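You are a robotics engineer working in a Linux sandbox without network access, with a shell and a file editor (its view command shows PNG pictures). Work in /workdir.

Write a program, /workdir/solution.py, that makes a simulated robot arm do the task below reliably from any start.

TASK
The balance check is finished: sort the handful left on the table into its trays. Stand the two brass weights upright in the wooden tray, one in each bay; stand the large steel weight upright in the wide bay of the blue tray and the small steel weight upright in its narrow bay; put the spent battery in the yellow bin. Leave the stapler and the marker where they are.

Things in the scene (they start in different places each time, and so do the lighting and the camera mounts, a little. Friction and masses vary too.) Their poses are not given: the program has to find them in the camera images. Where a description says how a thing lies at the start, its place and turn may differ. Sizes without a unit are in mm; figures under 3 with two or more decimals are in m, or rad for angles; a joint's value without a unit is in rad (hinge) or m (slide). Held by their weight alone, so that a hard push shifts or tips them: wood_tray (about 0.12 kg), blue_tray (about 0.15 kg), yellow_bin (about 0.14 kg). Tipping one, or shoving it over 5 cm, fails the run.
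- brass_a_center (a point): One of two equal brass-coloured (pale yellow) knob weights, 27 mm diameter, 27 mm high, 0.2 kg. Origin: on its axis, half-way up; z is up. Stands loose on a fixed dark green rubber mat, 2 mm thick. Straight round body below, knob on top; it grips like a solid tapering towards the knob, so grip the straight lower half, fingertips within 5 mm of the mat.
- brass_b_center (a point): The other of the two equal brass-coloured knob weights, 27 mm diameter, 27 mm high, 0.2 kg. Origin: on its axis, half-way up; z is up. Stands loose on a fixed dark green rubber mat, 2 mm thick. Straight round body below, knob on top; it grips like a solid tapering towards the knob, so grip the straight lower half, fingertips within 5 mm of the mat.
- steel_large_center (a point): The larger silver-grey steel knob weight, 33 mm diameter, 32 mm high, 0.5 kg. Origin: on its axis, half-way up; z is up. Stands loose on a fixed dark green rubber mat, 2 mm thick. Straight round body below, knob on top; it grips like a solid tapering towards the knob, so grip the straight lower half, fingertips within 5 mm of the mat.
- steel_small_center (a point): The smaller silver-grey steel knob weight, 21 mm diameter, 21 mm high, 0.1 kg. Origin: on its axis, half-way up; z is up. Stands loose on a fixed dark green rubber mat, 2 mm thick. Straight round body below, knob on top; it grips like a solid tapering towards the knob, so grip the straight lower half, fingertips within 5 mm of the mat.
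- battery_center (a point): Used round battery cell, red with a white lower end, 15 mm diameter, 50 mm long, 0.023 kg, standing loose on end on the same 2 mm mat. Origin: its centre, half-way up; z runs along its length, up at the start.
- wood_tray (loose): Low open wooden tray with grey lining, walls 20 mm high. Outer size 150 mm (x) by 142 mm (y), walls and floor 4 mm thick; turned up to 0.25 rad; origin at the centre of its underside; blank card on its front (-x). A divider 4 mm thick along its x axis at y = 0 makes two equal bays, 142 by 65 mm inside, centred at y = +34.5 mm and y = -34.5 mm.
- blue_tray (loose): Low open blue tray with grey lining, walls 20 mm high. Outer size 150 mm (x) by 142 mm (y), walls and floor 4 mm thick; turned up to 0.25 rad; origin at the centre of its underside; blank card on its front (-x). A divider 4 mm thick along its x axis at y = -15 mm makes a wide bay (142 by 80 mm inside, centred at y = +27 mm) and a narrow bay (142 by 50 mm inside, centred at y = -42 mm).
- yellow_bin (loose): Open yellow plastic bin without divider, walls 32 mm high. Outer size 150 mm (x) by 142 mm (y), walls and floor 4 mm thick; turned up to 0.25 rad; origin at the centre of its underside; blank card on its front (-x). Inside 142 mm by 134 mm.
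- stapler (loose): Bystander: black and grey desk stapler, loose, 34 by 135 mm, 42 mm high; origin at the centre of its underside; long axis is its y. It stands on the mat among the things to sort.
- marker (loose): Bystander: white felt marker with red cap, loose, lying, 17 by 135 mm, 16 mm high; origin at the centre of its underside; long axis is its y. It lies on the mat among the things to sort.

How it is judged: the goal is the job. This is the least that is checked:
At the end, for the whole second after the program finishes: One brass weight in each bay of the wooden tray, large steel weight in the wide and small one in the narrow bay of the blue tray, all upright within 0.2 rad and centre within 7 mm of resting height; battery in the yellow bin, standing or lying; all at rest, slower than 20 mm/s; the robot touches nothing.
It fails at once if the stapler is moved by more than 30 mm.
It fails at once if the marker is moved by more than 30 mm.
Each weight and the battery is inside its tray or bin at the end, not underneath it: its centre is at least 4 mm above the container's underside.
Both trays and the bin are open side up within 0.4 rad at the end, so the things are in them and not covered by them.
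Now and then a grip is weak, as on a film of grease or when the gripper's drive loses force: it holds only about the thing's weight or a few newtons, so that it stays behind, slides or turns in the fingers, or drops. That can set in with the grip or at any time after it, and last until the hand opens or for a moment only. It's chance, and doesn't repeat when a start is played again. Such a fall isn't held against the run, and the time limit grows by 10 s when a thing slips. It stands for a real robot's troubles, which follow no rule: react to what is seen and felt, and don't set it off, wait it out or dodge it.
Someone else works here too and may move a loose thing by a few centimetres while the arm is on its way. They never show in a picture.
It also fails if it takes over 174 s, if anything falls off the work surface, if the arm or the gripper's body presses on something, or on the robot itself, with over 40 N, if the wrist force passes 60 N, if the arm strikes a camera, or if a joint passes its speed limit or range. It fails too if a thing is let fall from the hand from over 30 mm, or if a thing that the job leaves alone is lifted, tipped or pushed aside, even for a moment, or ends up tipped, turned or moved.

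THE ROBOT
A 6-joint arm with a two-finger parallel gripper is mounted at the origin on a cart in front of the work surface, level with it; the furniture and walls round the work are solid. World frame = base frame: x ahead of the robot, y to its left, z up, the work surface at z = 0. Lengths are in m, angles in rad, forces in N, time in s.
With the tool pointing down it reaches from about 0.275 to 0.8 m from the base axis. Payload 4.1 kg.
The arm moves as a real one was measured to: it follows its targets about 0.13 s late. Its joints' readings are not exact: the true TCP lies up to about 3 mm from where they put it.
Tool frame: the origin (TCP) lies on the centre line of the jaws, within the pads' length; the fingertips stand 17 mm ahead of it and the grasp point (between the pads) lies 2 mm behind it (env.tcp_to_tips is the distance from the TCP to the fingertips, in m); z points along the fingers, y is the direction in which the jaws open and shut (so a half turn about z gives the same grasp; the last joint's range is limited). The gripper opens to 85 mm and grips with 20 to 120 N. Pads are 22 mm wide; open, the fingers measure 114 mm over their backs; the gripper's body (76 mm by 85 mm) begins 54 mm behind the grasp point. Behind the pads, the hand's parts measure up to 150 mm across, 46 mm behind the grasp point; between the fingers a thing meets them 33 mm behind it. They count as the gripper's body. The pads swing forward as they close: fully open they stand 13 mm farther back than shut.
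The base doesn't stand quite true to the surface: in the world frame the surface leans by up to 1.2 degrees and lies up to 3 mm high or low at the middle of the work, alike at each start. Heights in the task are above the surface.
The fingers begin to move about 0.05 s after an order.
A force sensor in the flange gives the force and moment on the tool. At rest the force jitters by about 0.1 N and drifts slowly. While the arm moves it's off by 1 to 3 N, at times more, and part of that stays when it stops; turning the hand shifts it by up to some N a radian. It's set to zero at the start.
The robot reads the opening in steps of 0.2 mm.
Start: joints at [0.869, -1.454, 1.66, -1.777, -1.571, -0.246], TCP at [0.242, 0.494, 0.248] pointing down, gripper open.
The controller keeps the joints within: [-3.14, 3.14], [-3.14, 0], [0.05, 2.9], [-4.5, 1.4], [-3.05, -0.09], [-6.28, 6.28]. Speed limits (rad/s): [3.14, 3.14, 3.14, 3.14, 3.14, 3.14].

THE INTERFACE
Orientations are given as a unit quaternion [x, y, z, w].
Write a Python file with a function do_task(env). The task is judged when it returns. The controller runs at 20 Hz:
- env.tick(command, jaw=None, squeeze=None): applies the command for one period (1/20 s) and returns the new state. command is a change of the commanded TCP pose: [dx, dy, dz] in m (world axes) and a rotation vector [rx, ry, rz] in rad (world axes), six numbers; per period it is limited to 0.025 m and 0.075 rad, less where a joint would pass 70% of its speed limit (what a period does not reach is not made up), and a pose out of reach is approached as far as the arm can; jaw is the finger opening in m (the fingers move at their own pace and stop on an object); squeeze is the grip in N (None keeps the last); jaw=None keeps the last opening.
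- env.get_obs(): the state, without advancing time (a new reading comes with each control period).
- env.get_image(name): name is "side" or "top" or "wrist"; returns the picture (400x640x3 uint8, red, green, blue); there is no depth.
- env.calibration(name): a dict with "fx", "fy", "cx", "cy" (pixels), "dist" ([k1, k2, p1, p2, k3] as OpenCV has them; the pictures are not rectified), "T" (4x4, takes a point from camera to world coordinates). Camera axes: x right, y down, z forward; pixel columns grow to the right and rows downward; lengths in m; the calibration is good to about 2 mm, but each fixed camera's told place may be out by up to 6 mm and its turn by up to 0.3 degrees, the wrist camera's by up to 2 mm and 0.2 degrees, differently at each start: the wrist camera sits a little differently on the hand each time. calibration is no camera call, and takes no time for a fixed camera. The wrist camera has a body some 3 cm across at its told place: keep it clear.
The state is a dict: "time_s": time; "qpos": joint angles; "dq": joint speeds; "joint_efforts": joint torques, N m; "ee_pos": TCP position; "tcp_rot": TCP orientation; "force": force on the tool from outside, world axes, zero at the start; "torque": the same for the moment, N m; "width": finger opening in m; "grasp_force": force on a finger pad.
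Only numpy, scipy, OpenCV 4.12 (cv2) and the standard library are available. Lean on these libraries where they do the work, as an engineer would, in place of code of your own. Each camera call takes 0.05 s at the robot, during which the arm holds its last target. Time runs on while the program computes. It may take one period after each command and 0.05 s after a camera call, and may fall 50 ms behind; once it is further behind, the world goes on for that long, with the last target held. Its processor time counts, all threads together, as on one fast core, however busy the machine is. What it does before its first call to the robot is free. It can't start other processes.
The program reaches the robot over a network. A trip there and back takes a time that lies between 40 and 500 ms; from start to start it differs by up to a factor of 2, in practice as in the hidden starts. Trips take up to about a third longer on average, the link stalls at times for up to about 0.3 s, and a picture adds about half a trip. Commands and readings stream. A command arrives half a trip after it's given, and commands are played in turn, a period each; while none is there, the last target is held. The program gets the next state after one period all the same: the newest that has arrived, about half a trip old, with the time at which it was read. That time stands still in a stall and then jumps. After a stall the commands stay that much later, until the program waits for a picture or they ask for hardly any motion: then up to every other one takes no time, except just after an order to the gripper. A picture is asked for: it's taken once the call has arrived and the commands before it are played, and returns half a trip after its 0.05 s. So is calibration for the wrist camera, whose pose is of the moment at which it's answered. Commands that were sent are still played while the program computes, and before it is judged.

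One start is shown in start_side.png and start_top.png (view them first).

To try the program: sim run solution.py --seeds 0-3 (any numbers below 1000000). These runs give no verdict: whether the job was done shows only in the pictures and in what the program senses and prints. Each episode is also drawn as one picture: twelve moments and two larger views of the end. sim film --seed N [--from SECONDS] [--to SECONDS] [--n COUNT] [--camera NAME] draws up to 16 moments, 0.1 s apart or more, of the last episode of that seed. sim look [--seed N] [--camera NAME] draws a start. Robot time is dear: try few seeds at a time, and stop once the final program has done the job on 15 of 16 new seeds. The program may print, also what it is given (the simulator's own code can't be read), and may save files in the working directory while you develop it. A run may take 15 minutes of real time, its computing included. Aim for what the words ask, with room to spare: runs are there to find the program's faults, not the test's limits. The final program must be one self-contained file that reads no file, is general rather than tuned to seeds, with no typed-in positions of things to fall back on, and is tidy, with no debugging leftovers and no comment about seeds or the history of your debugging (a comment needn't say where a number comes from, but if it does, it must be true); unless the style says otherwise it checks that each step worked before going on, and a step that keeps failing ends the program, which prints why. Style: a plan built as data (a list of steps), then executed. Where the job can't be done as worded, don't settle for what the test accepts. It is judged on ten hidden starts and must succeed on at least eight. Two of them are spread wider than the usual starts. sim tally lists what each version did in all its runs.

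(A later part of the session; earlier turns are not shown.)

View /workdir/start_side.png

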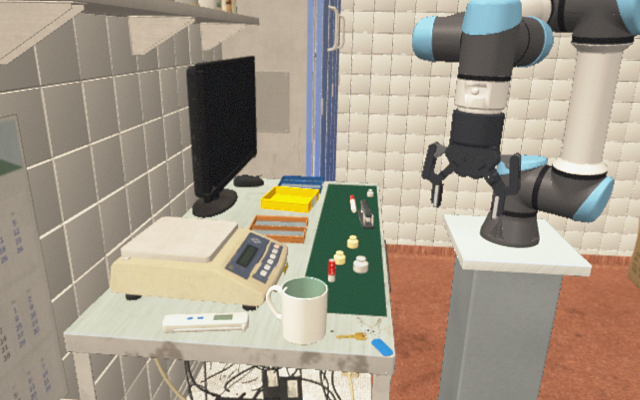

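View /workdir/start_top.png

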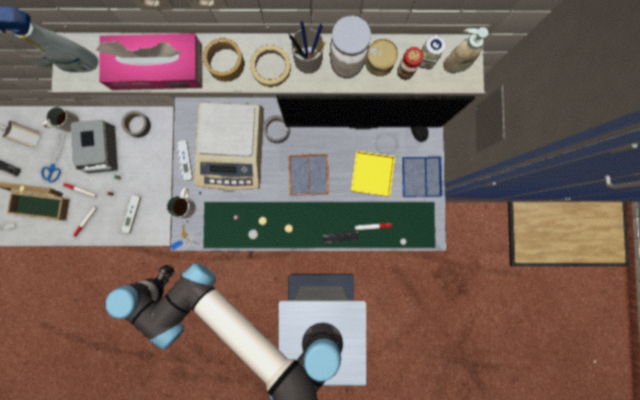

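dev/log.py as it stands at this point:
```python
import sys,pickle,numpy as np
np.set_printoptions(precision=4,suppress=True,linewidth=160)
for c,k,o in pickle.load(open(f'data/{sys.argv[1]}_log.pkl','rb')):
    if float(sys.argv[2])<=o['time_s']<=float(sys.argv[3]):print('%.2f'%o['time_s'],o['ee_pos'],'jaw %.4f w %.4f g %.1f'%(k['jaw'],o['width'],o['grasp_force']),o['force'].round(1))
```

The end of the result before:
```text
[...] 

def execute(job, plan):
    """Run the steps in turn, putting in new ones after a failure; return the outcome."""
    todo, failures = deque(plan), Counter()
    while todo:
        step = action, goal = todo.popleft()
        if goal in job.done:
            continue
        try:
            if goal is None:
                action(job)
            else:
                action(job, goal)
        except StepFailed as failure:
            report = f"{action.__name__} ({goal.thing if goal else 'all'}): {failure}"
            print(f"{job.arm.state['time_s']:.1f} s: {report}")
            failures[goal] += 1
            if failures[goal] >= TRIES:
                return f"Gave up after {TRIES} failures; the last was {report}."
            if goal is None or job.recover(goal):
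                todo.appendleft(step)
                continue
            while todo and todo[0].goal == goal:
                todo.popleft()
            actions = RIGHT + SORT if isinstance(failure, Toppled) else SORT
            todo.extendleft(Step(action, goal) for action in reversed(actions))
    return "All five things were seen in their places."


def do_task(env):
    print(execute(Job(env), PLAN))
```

```bash
cd /workdir; python3 dev/log.py 1673ca26 34.1 34.8; echo; python3 dev/log.py 1673ca26 42.7 43.4; echo; python3 dev/log.py 1673ca26 51.2 52
```

```bash
cd /workdir; awk 'length>110' solution.py; grep -n -i "dbg\|seed" solution.py; sim run solution.py --seeds 100-107
```

```text
34.10 [0.4511 0.0538 0.0195] jaw 0.0000 w 0.0251 g 29.1 [-1.6 -1.   4.5]
34.15 [0.4511 0.0538 0.0195] jaw 0.0000 w 0.0251 g 29.1 [-1.7 -1.1  4.4]
34.20 [0.451  0.0538 0.0195] jaw 0.0000 w 0.0251 g 29.1 [-1.6 -0.8  4.3]
34.25 [0.4511 0.0538 0.0194] jaw 0.0000 w 0.0249 g 30.1 [ 0.1 -1.1  2.1]
34.29 [0.4511 0.0538 0.0194] jaw 0.0000 w 0.0251 g 26.1 [ 0.1 -1.2  1. ]
34.34 [0.451  0.0538 0.0194] jaw 0.0000 w 0.0254 g 16.0 [ 0.4 -1.   1.2]
34.39 [0.4511 0.0538 0.0194] jaw 0.0000 w 0.0256 g 14.5 [ 0.3 -1.1  0.9]
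34.43 [0.4511 0.0538 0.0194] jaw 0.0000 w 0.0256 g 14.2 [ 0.4 -1.2  1.2]
34.50 [0.451  0.0538 0.0194] jaw 0.0000 w 0.0256 g 14.2 [ 0.4 -1.   0.7]
34.55 [0.4509 0.0539 0.0198] jaw 0.0000 w 0.0256 g 13.4 [-0.2 -1.2 -1.3]
34.58 [0.4508 0.0539 0.0208] jaw 0.0000 w 0.0256 g 11.9 [-0.1 -1.2 -1.4]
34.64 [0.4507 0.0539 0.0245] jaw 0.0000 w 0.0256 g 7.4 [-0.2 -0.7 -1.3]
34.69 [0.4507 0.0539 0.0297] jaw 0.0000 w 0.0251 g 6.8 [-0.4 -1.  -2. ]
34.73 [0.4508 0.0538 0.0355] jaw 0.0000 w 0.0206 g 11.3 [-1.8 -0.9  6.7]
34.79 [0.4512 0.0538 0.0448] jaw 0.0000 w 0.0118 g 0.0 [-0.1 -1.1 -0.7]

42.70 [0.4502 0.0543 0.0194] jaw 0.0000 w 0.0251 g 29.0 [-1.2 -1.   4.2]
42.75 [0.4503 0.0543 0.0194] jaw 0.0000 w 0.0249 g 30.7 [ 0.  -0.9  2. ]
42.77 [0.4503 0.0543 0.0194] jaw 0.0000 w 0.0249 g 30.7 [ 0.2 -0.9  2.2]
42.83 [0.4503 0.0543 0.0194] jaw 0.0000 w 0.0249 g 30.7 [ 0.1 -1.2  2.4]
42.89 [0.4502 0.0543 0.0194] jaw 0.0000 w 0.0252 g 22.2 [ 0.6 -1.   1.3]
42.97 [0.4502 0.0543 0.0194] jaw 0.0000 w 0.0252 g 20.4 [ 0.7 -0.8  1. ]
43.01 [0.4501 0.0543 0.0196] jaw 0.0000 w 0.0252 g 20.0 [ 0.4 -1.2 -0.7]
43.06 [0.4499 0.0543 0.0207] jaw 0.0000 w 0.0252 g 18.2 [-0.  -0.7 -1.5]
43.11 [0.4498 0.0544 0.0237] jaw 0.0000 w 0.0252 g 13.7 [ 0.1 -0.3 -1.6]
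43.13 [0.4498 0.0544 0.026 ] jaw 0.0000 w 0.0252 g 10.3 [-0.7 -0.8 -1.7]
43.18 [0.4499 0.0543 0.0318] jaw 0.0000 w 0.0243 g 9.2 [-0.4 -0.7 -1.4]
43.26 [0.4503 0.0543 0.0435] jaw 0.0000 w 0.0127 g 0.1 [ 0.6 -1.   1.2]
43.29 [0.4503 0.0543 0.0489] jaw 0.0000 w 0.0073 g 0.0 [ 0.1 -0.5 -0.2]
43.36 [0.4503 0.0543 0.0597] jaw 0.0000 w 0.0002 g 0.0 [-0.3 -0.9 -0. ]

51.40 [0.4494 0.0543 0.0194] jaw 0.0000 w 0.0251 g 29.0 [-1.4 -1.   4. ]
51.46 [0.4494 0.0543 0.0194] jaw 0.0000 w 0.0251 g 29.0 [-1.2 -0.9  4. ]
51.50 [0.4494 0.0543 0.0194] jaw 0.0000 w 0.0249 g 29.1 [-0.1 -1.   1.1]
51.55 [0.4492 0.0544 0.0199] jaw 0.0000 w 0.0249 g 29.2 [-0.1 -1.1 -3. ]
51.59 [0.449  0.0544 0.0214] jaw 0.0000 w 0.0249 g 29.2 [-0.4 -0.9 -3.2]
51.66 [0.4489 0.0544 0.0267] jaw 0.0000 w 0.0249 g 29.2 [-0.2 -0.9 -2.7]
51.71 [0.449  0.0544 0.0329] jaw 0.0000 w 0.0249 g 29.2 [ 0.  -1.2 -2.9]
51.76 [0.4491 0.0544 0.0403] jaw 0.0000 w 0.0249 g 29.2 [-0.8 -1.2 -2.1]
51.80 [0.4492 0.0544 0.0472] jaw 0.0000 w 0.0249 g 29.2 [-0.1 -0.1 -2.1]
51.86 [0.4494 0.0543 0.0568] jaw 0.0000 w 0.0249 g 29.3 [-0.2 -0.8 -1. ]
51.90 [0.4494 0.0543 0.0633] jaw 0.0000 w 0.0249 g 29.3 [-0.2 -1.1 -1. ]
51.94 [0.4495 0.0543 0.0688] jaw 0.0000 w 0.0249 g 29.3 [ 0.  -1.  -0.5]
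```

```text
seed 100: ran (89.64 s, 1.77 s of it while the program computed)
  peaks (forces smoothed over 0.04 s; joint_speed as a share of its limit): {'wrist_N': 17.02, 'joint_speed': 0.4}
  printed:
    All five things were seen in their places.
seed 101: ran (106.27 s, 1.66 s of it while the program computed)
  peaks (forces smoothed over 0.04 s; joint_speed as a share of its limit): {'wrist_N': 19.0, 'joint_speed': 0.35}
  printed:
    All five things were seen in their places.
seed 102: ran (104.95 s, 1.64 s of it while the program computed)
  peaks (forces smoothed over 0.04 s; joint_speed as a share of its limit): {'wrist_N': 19.11, 'joint_speed': 0.34}; upsets: ['brass_a was moved 26 mm at 11.1 s']
  printed:
    All five things were seen in their places.
seed 103: ran (109.22 s, 1.91 s of it while the program computed)
  peaks (forces smoothed over 0.04 s; joint_speed as a share of its limit): {'wrist_N': 18.36, 'joint_speed': 0.41}; upsets: ['brass_a was moved 18 mm at 16.9 s']
  printed:
    86.3 s: carry (small steel weight): it slipped in the fingers
    All five things were seen in their places.
seed 104: ran (131.72 s, 1.68 s of it while the program computed)
  peaks (forces smoothed over 0.04 s; joint_speed as a share of its limit): {'wrist_N': 19.34, 'joint_speed': 0.4}
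  printed:
    62.9 s: carry (brass weight 2): it slipped in the fingers
    72.0 s: carry (brass weight 2): it slipped in the fingers
    All five things were seen in their places.
seed 105: ran (114.57 s, 1.82 s of it while the program computed)
  peaks (forces smoothed over 0.04 s; joint_speed as a share of its limit): {'wrist_N': 19.87, 'joint_speed': 0.41}; upsets: ['brass_a was moved 29 mm at 11.9 s']
  printed:
    All five things were seen in their places.
seed 106: ran (103.42 s, 1.68 s of it while the program computed)
  peaks (forces smoothed over 0.04 s; joint_speed as a share of its limit): {'wrist_N': 16.01, 'joint_speed': 0.41}
  printed:
    All five things were seen in their places.
seed 107: ran (98.92 s, 1.82 s of it while the program computed)
  peaks (forces smoothed over 0.04 s; joint_speed as a share of its limit): {'wrist_N': 18.21, 'joint_speed': 0.4}
  printed:
    All five things were seen in their places.
seed 100 drawn, picture: /workdir/pics/film_34_100.png
seed 101 drawn, picture: /workdir/pics/film_34_101.png
seed 102 drawn, picture: /workdir/pics/film_34_102.png
seed 103 drawn, picture: /workdir/pics/film_34_103.png
seed 104 drawn, picture: /workdir/pics/film_34_104.png
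seed 105 drawn, picture: /workdir/pics/film_34_105.png
seed 106 drawn, picture: /workdir/pics/film_34_106.png
seed 107 drawn, picture: /workdir/pics/film_34_107.png
8 run
```

```bash
cd /workdir; sim run solution.py --seeds 108-115 | grep -v drawn; python3 - <<'E'
import cv2,glob,numpy as np
o=[]
for s in range(100,116):
    f=glob.glob(f'pics/film_*_{s}.png')[-1];im=cv2.imread(f)[675:1005,:600].copy();cv2.putText(im,str(s),(5,40),0,.9,(0,0,255),2);o.append(cv2.resize(im,None,fx=.8,fy=.8,interpolation=cv2.INTER_AREA))
cv2.imwrite('m.png',np.vstack([np.hstack(o[i:i+4]) for i in range(0,16,4)]))
E
sim tally
```

View /workdir/m.png

```text
seed 108: ran (98.97 s, 1.85 s of it while the program computed)
  peaks (forces smoothed over 0.04 s; joint_speed as a share of its limit): {'wrist_N': 19.69, 'joint_speed': 0.42}; upsets: ['brass_a was moved 27 mm at 23.3 s']
  printed:
    15.8 s: carry (battery): it slipped in the fingers
    All five things were seen in their places.
seed 109: ran (101.76 s, 1.79 s of it while the program computed)
  peaks (forces smoothed over 0.04 s; joint_speed as a share of its limit): {'wrist_N': 15.59, 'joint_speed': 0.43}
  printed:
    All five things were seen in their places.
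seed 110: ran (112.53 s, 1.77 s of it while the program computed)
  peaks (forces smoothed over 0.04 s; joint_speed as a share of its limit): {'wrist_N': 18.15, 'joint_speed': 0.39}
  printed:
    58.0 s: carry (brass weight 2): it slipped in the fingers
    All five things were seen in their places.
seed 111: ran (106.53 s, 1.68 s of it while the program computed)
  peaks (forces smoothed over 0.04 s; joint_speed as a share of its limit): {'wrist_N': 19.69, 'joint_speed': 0.37}
  printed:
    All five things were seen in their places.
seed 112: ran (99.88 s, 1.69 s of it while the program computed)
  peaks (forces smoothed over 0.04 s; joint_speed as a share of its limit): {'wrist_N': 19.58, 'joint_speed': 0.4}
  printed:
    32.9 s: carry (brass weight 1): it slipped in the fingers
    All five things were seen in their places.
seed 113: ran (98.32 s, 1.75 s of it while the program computed)
  peaks (forces smoothed over 0.04 s; joint_speed as a share of its limit): {'wrist_N': 16.83, 'joint_speed': 0.28}
  printed:
    All five things were seen in their places.
seed 114: ran (100.87 s, 1.82 s of it while the program computed)
  peaks (forces smoothed over 0.04 s; joint_speed as a share of its limit): {'wrist_N': 19.13, 'joint_speed': 0.26}
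  printed:
    All five things were seen in their places.
seed 115: ran (106.72 s, 1.88 s of it while the program computed)
  peaks (forces smoothed over 0.04 s; joint_speed as a share of its limit): {'wrist_N': 18.41, 'joint_speed': 0.33}
  printed:
    All five things were seen in their places.
8 run
versions 1-3: 3 runs
version 4, dev/run.py: 1 runs, on seeds 0; peak wrist force 15 N, highest fall 0 mm, largest shift of a thing to be left alone 0 mm
version 5, dev/run.py: 4 runs, on seeds 0-3; peak wrist force 66 N, highest fall 0 mm, largest shift of a thing to be left alone 0 mm
version 6, dev/run.py: 3 runs, on seeds 0-2; peak wrist force 63 N, highest fall 0 mm, largest shift of a thing to be left alone 286 mm
version 7, dev/topple.py: 1 runs, on seeds 3; peak wrist force 14 N, highest fall 0 mm, largest shift of a thing to be left alone 0 mm
version 8, dev/topple.py: 1 runs, on seeds 1; peak wrist force 15 N, highest fall 13 mm, largest shift of a thing to be left alone 0 mm
version 9, dev/topple.py: 1 runs, on seeds 3; peak wrist force 11 N, highest fall 11 mm, largest shift of a thing to be left alone 0 mm
version 10, dev/topple.py: 1 runs, on seeds 2; peak wrist force 16 N, highest fall 12 mm, largest shift of a thing to be left alone 0 mm
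version 11, dev/topple.py: 1 runs, on seeds 3; peak wrist force 14 N, highest fall 17 mm, largest shift of a thing to be left alone 0 mm
version 12, dev/topple.py: 1 runs, on seeds 2; peak wrist force 16 N, highest fall 17 mm, largest shift of a thing to be left alone 0 mm
version 13, dev/run.py: 6 runs, on seeds 4-9; peak wrist force 20 N, highest fall 0 mm, largest shift of a thing to be left alone 0 mm
version 14, dev/run.py: 3 runs, on seeds 10-12; peak wrist force 20 N, highest fall 0 mm, largest shift of a thing to be left alone 0 mm
version 15, solution.py as it stands: 16 runs, on seeds 100-115; peak wrist force 20 N, highest fall 0 mm, largest shift of a thing to be left alone 0 mm
```

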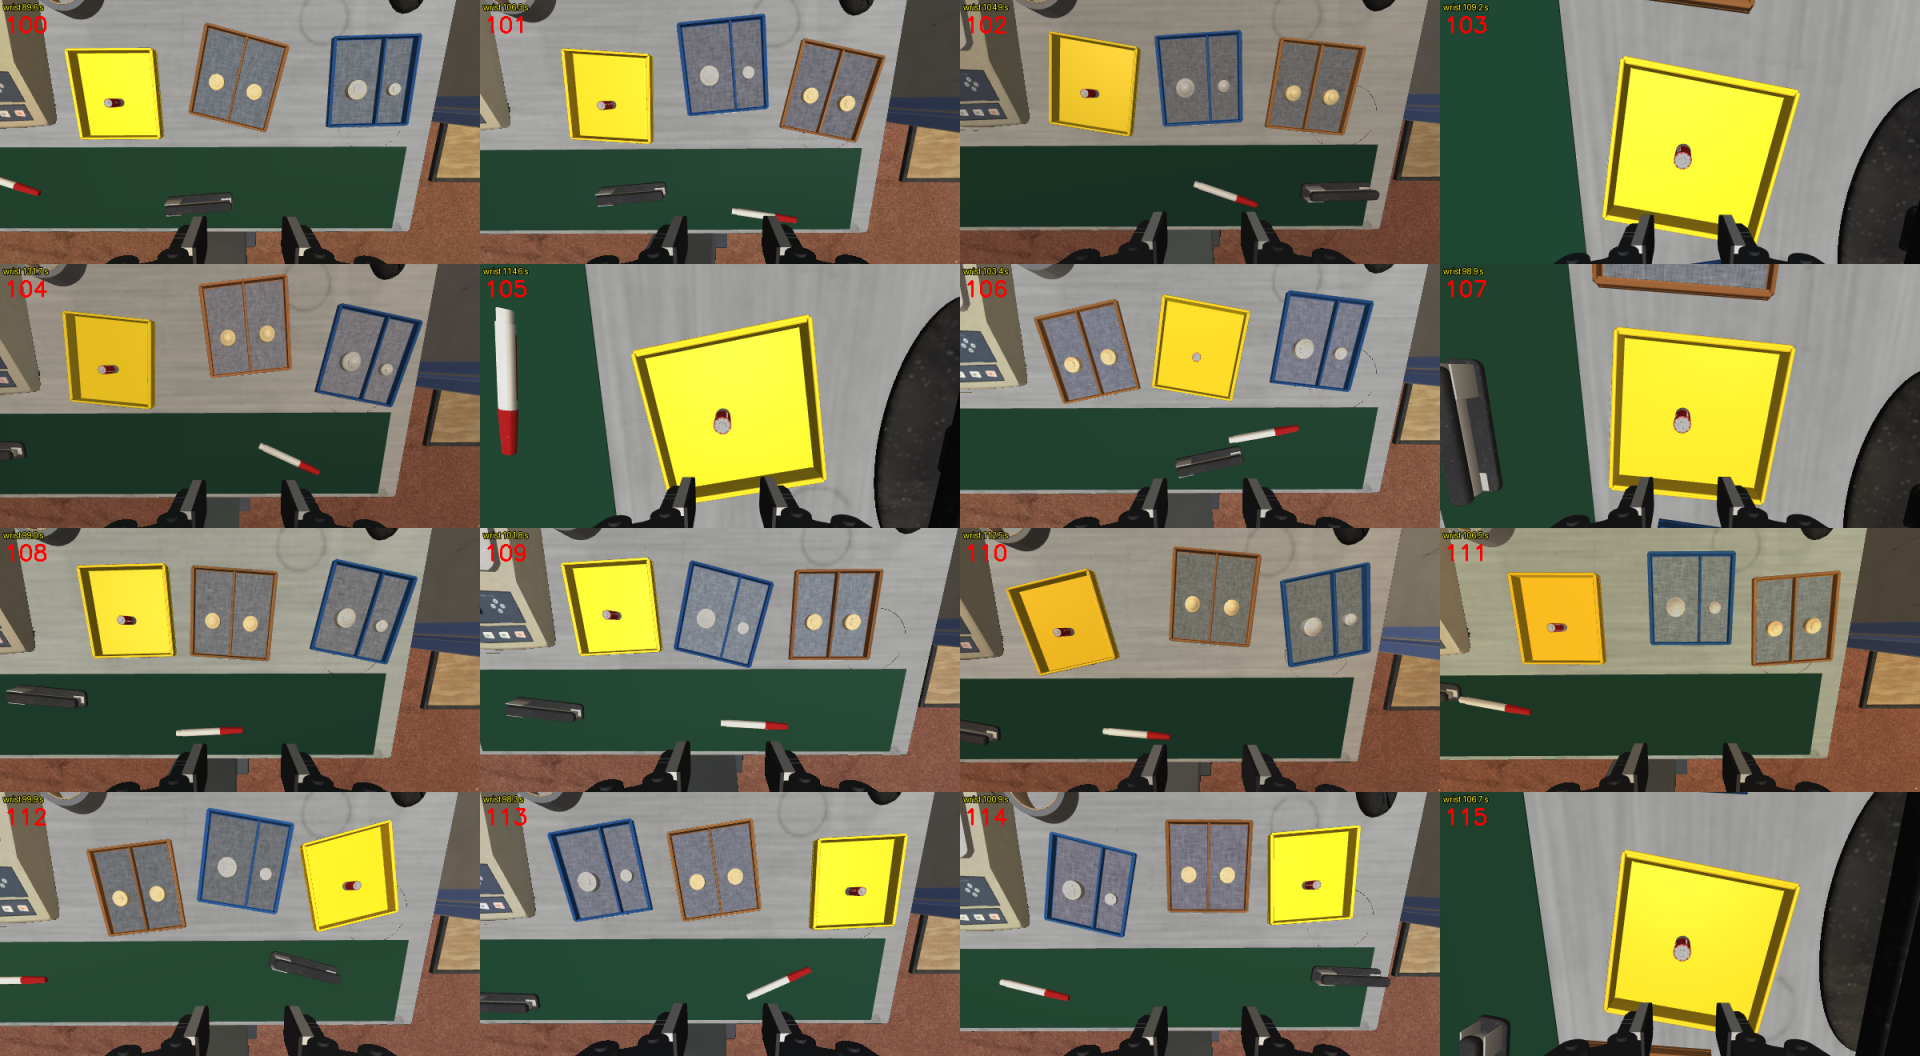

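```bash
cd /workdir; python3 - <<'E'
import cv2,glob,numpy as np
o=[]
for s in (103,105,107,115):
    f=glob.glob(f'pics/film_*_{s}.png')[-1];im=cv2.imread(f)[790:980,800:1080].copy();im=cv2.resize(im,None,fx=3,fy=3,interpolation=cv2.INTER_CUBIC);cv2.putText(im,str(s),(5,40),0,.9,(0,0,255),2);o.append(im)
cv2.imwrite('m.png',np.vstack([np.hstack(o[:2]),np.hstack(o[2:])]))
E
for s in 103 105 107 115; do t=$(python3 -c "print({103:109.2,105:114.6,107:98.9,115:106.7}[$s]-5.3)"); sim film --seed $s --from $t --to $(python3 -c "print($t+1.2)") --n 4 --camera wrist; done; head -20 solution.py
```

View /workdir/m.png

```text
picture: /workdir/pics/part_1_103.png
picture: /workdir/pics/part_2_105.png
picture: /workdir/pics/part_3_107.png
picture: /workdir/pics/part_4_115.png
"""Sort four balance weights and a spent battery into their trays.

The top camera gives the mat and the containers; the wrist camera finds each
thing by matching the outline of its model to the picture's edges.  The job is
the list PLAN, run by `execute`.  Every step checks its result; a step that
fails sends its thing back to be found and picked again.
"""
from collections import Counter, deque, namedtuple
from dataclasses import dataclass, replace
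from functools import cached_property

import cv2
import numpy as np
from scipy.ndimage import map_coordinates
from scipy.optimize import least_squares
from scipy.spatial.transform import Rotation

cv2.setNumThreads(1)

UP = np.array([0.0, 0.0, 1.0])
```

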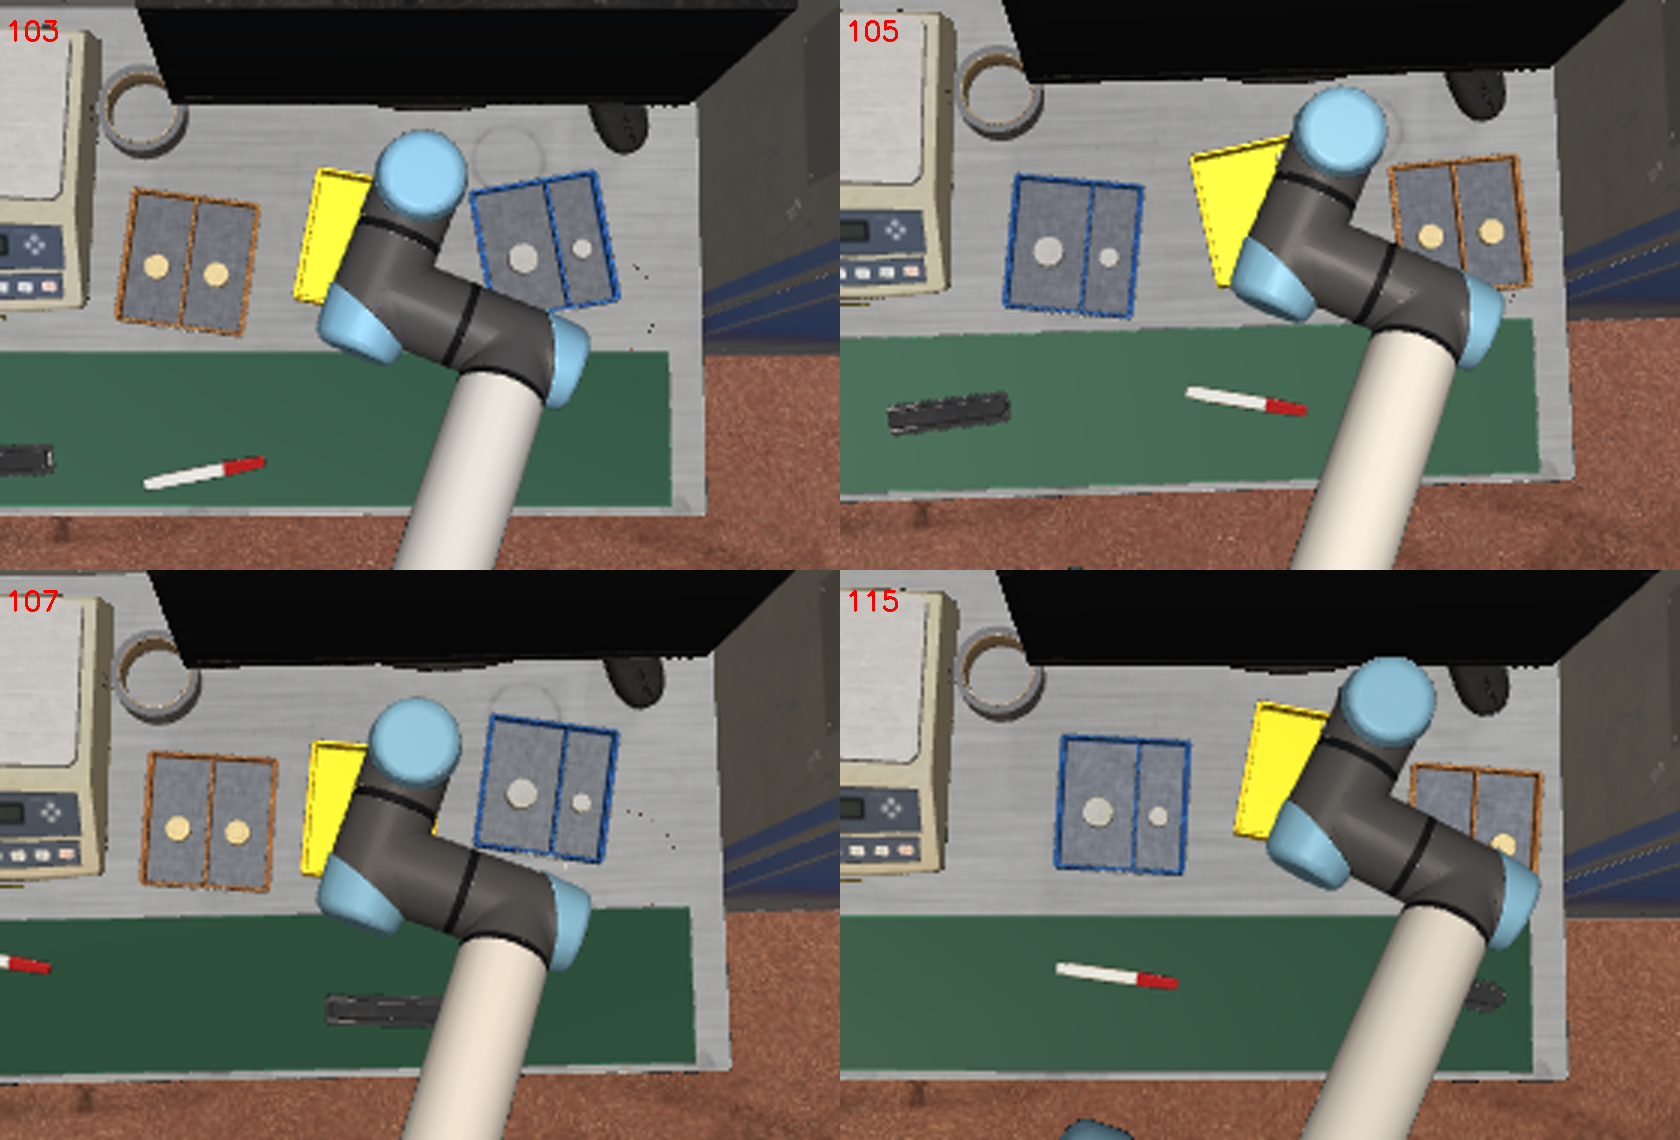

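View /workdir/pics/part_4_115.png

```bash
cd /workdir; python3 - <<'E'
import ast
old=open('solution.py').read()
i=old.index('The top camera gives');j=old.index('"""',i)
new=old[:i]+'''The top camera gives the mat; the wrist camera finds the containers and the
things by matching the outlines of their models to the picture's edges.  The
job is the list PLAN, run by `execute`.  Each step is checked; after a failure
the step is repeated, or its thing is found and picked afresh.
'''+old[j:]
open('solution.py','w').write(new)
print([ast.dump(n) for n in ast.parse(old).body[1:]]==[ast.dump(n) for n in ast.parse(new).body[1:]])
import solution;print(len(solution.PLAN))
E
```

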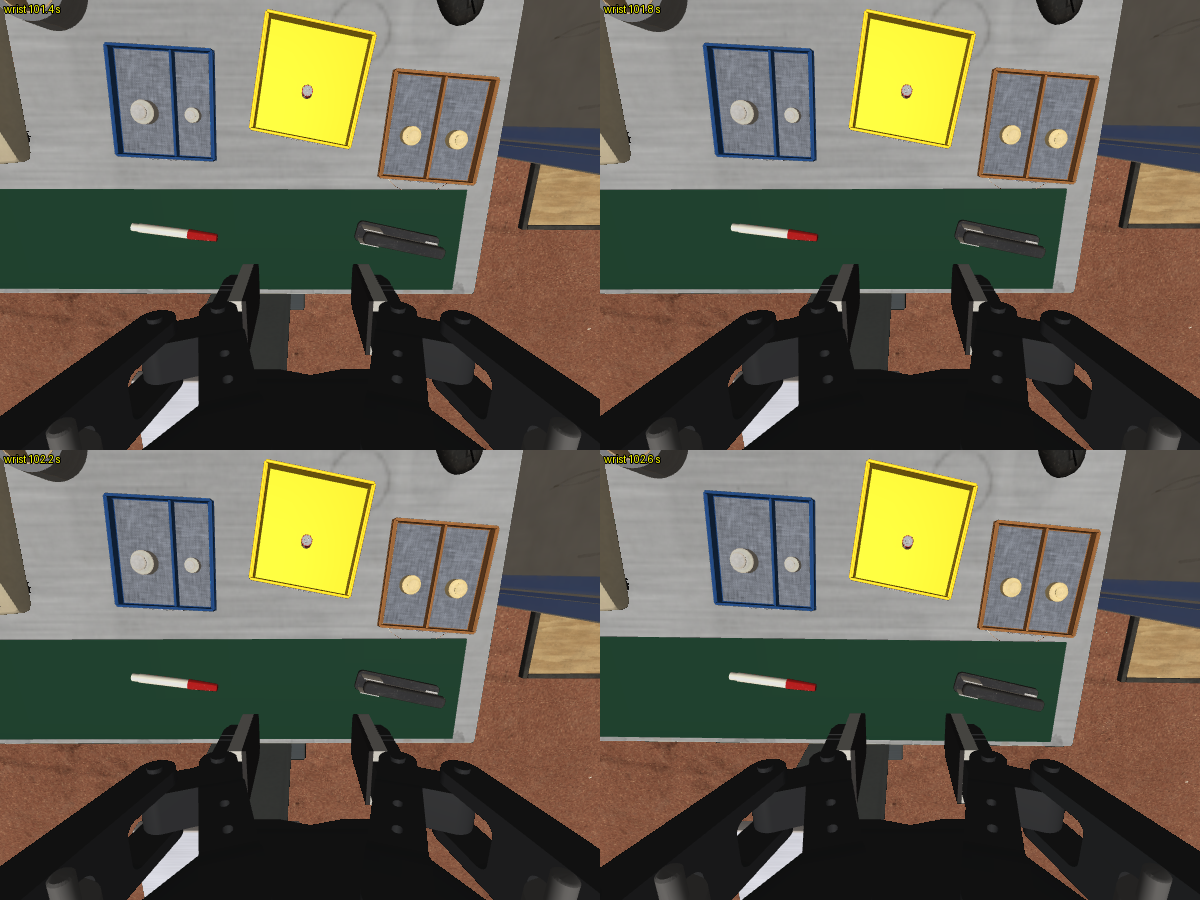

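```text
True
53
```

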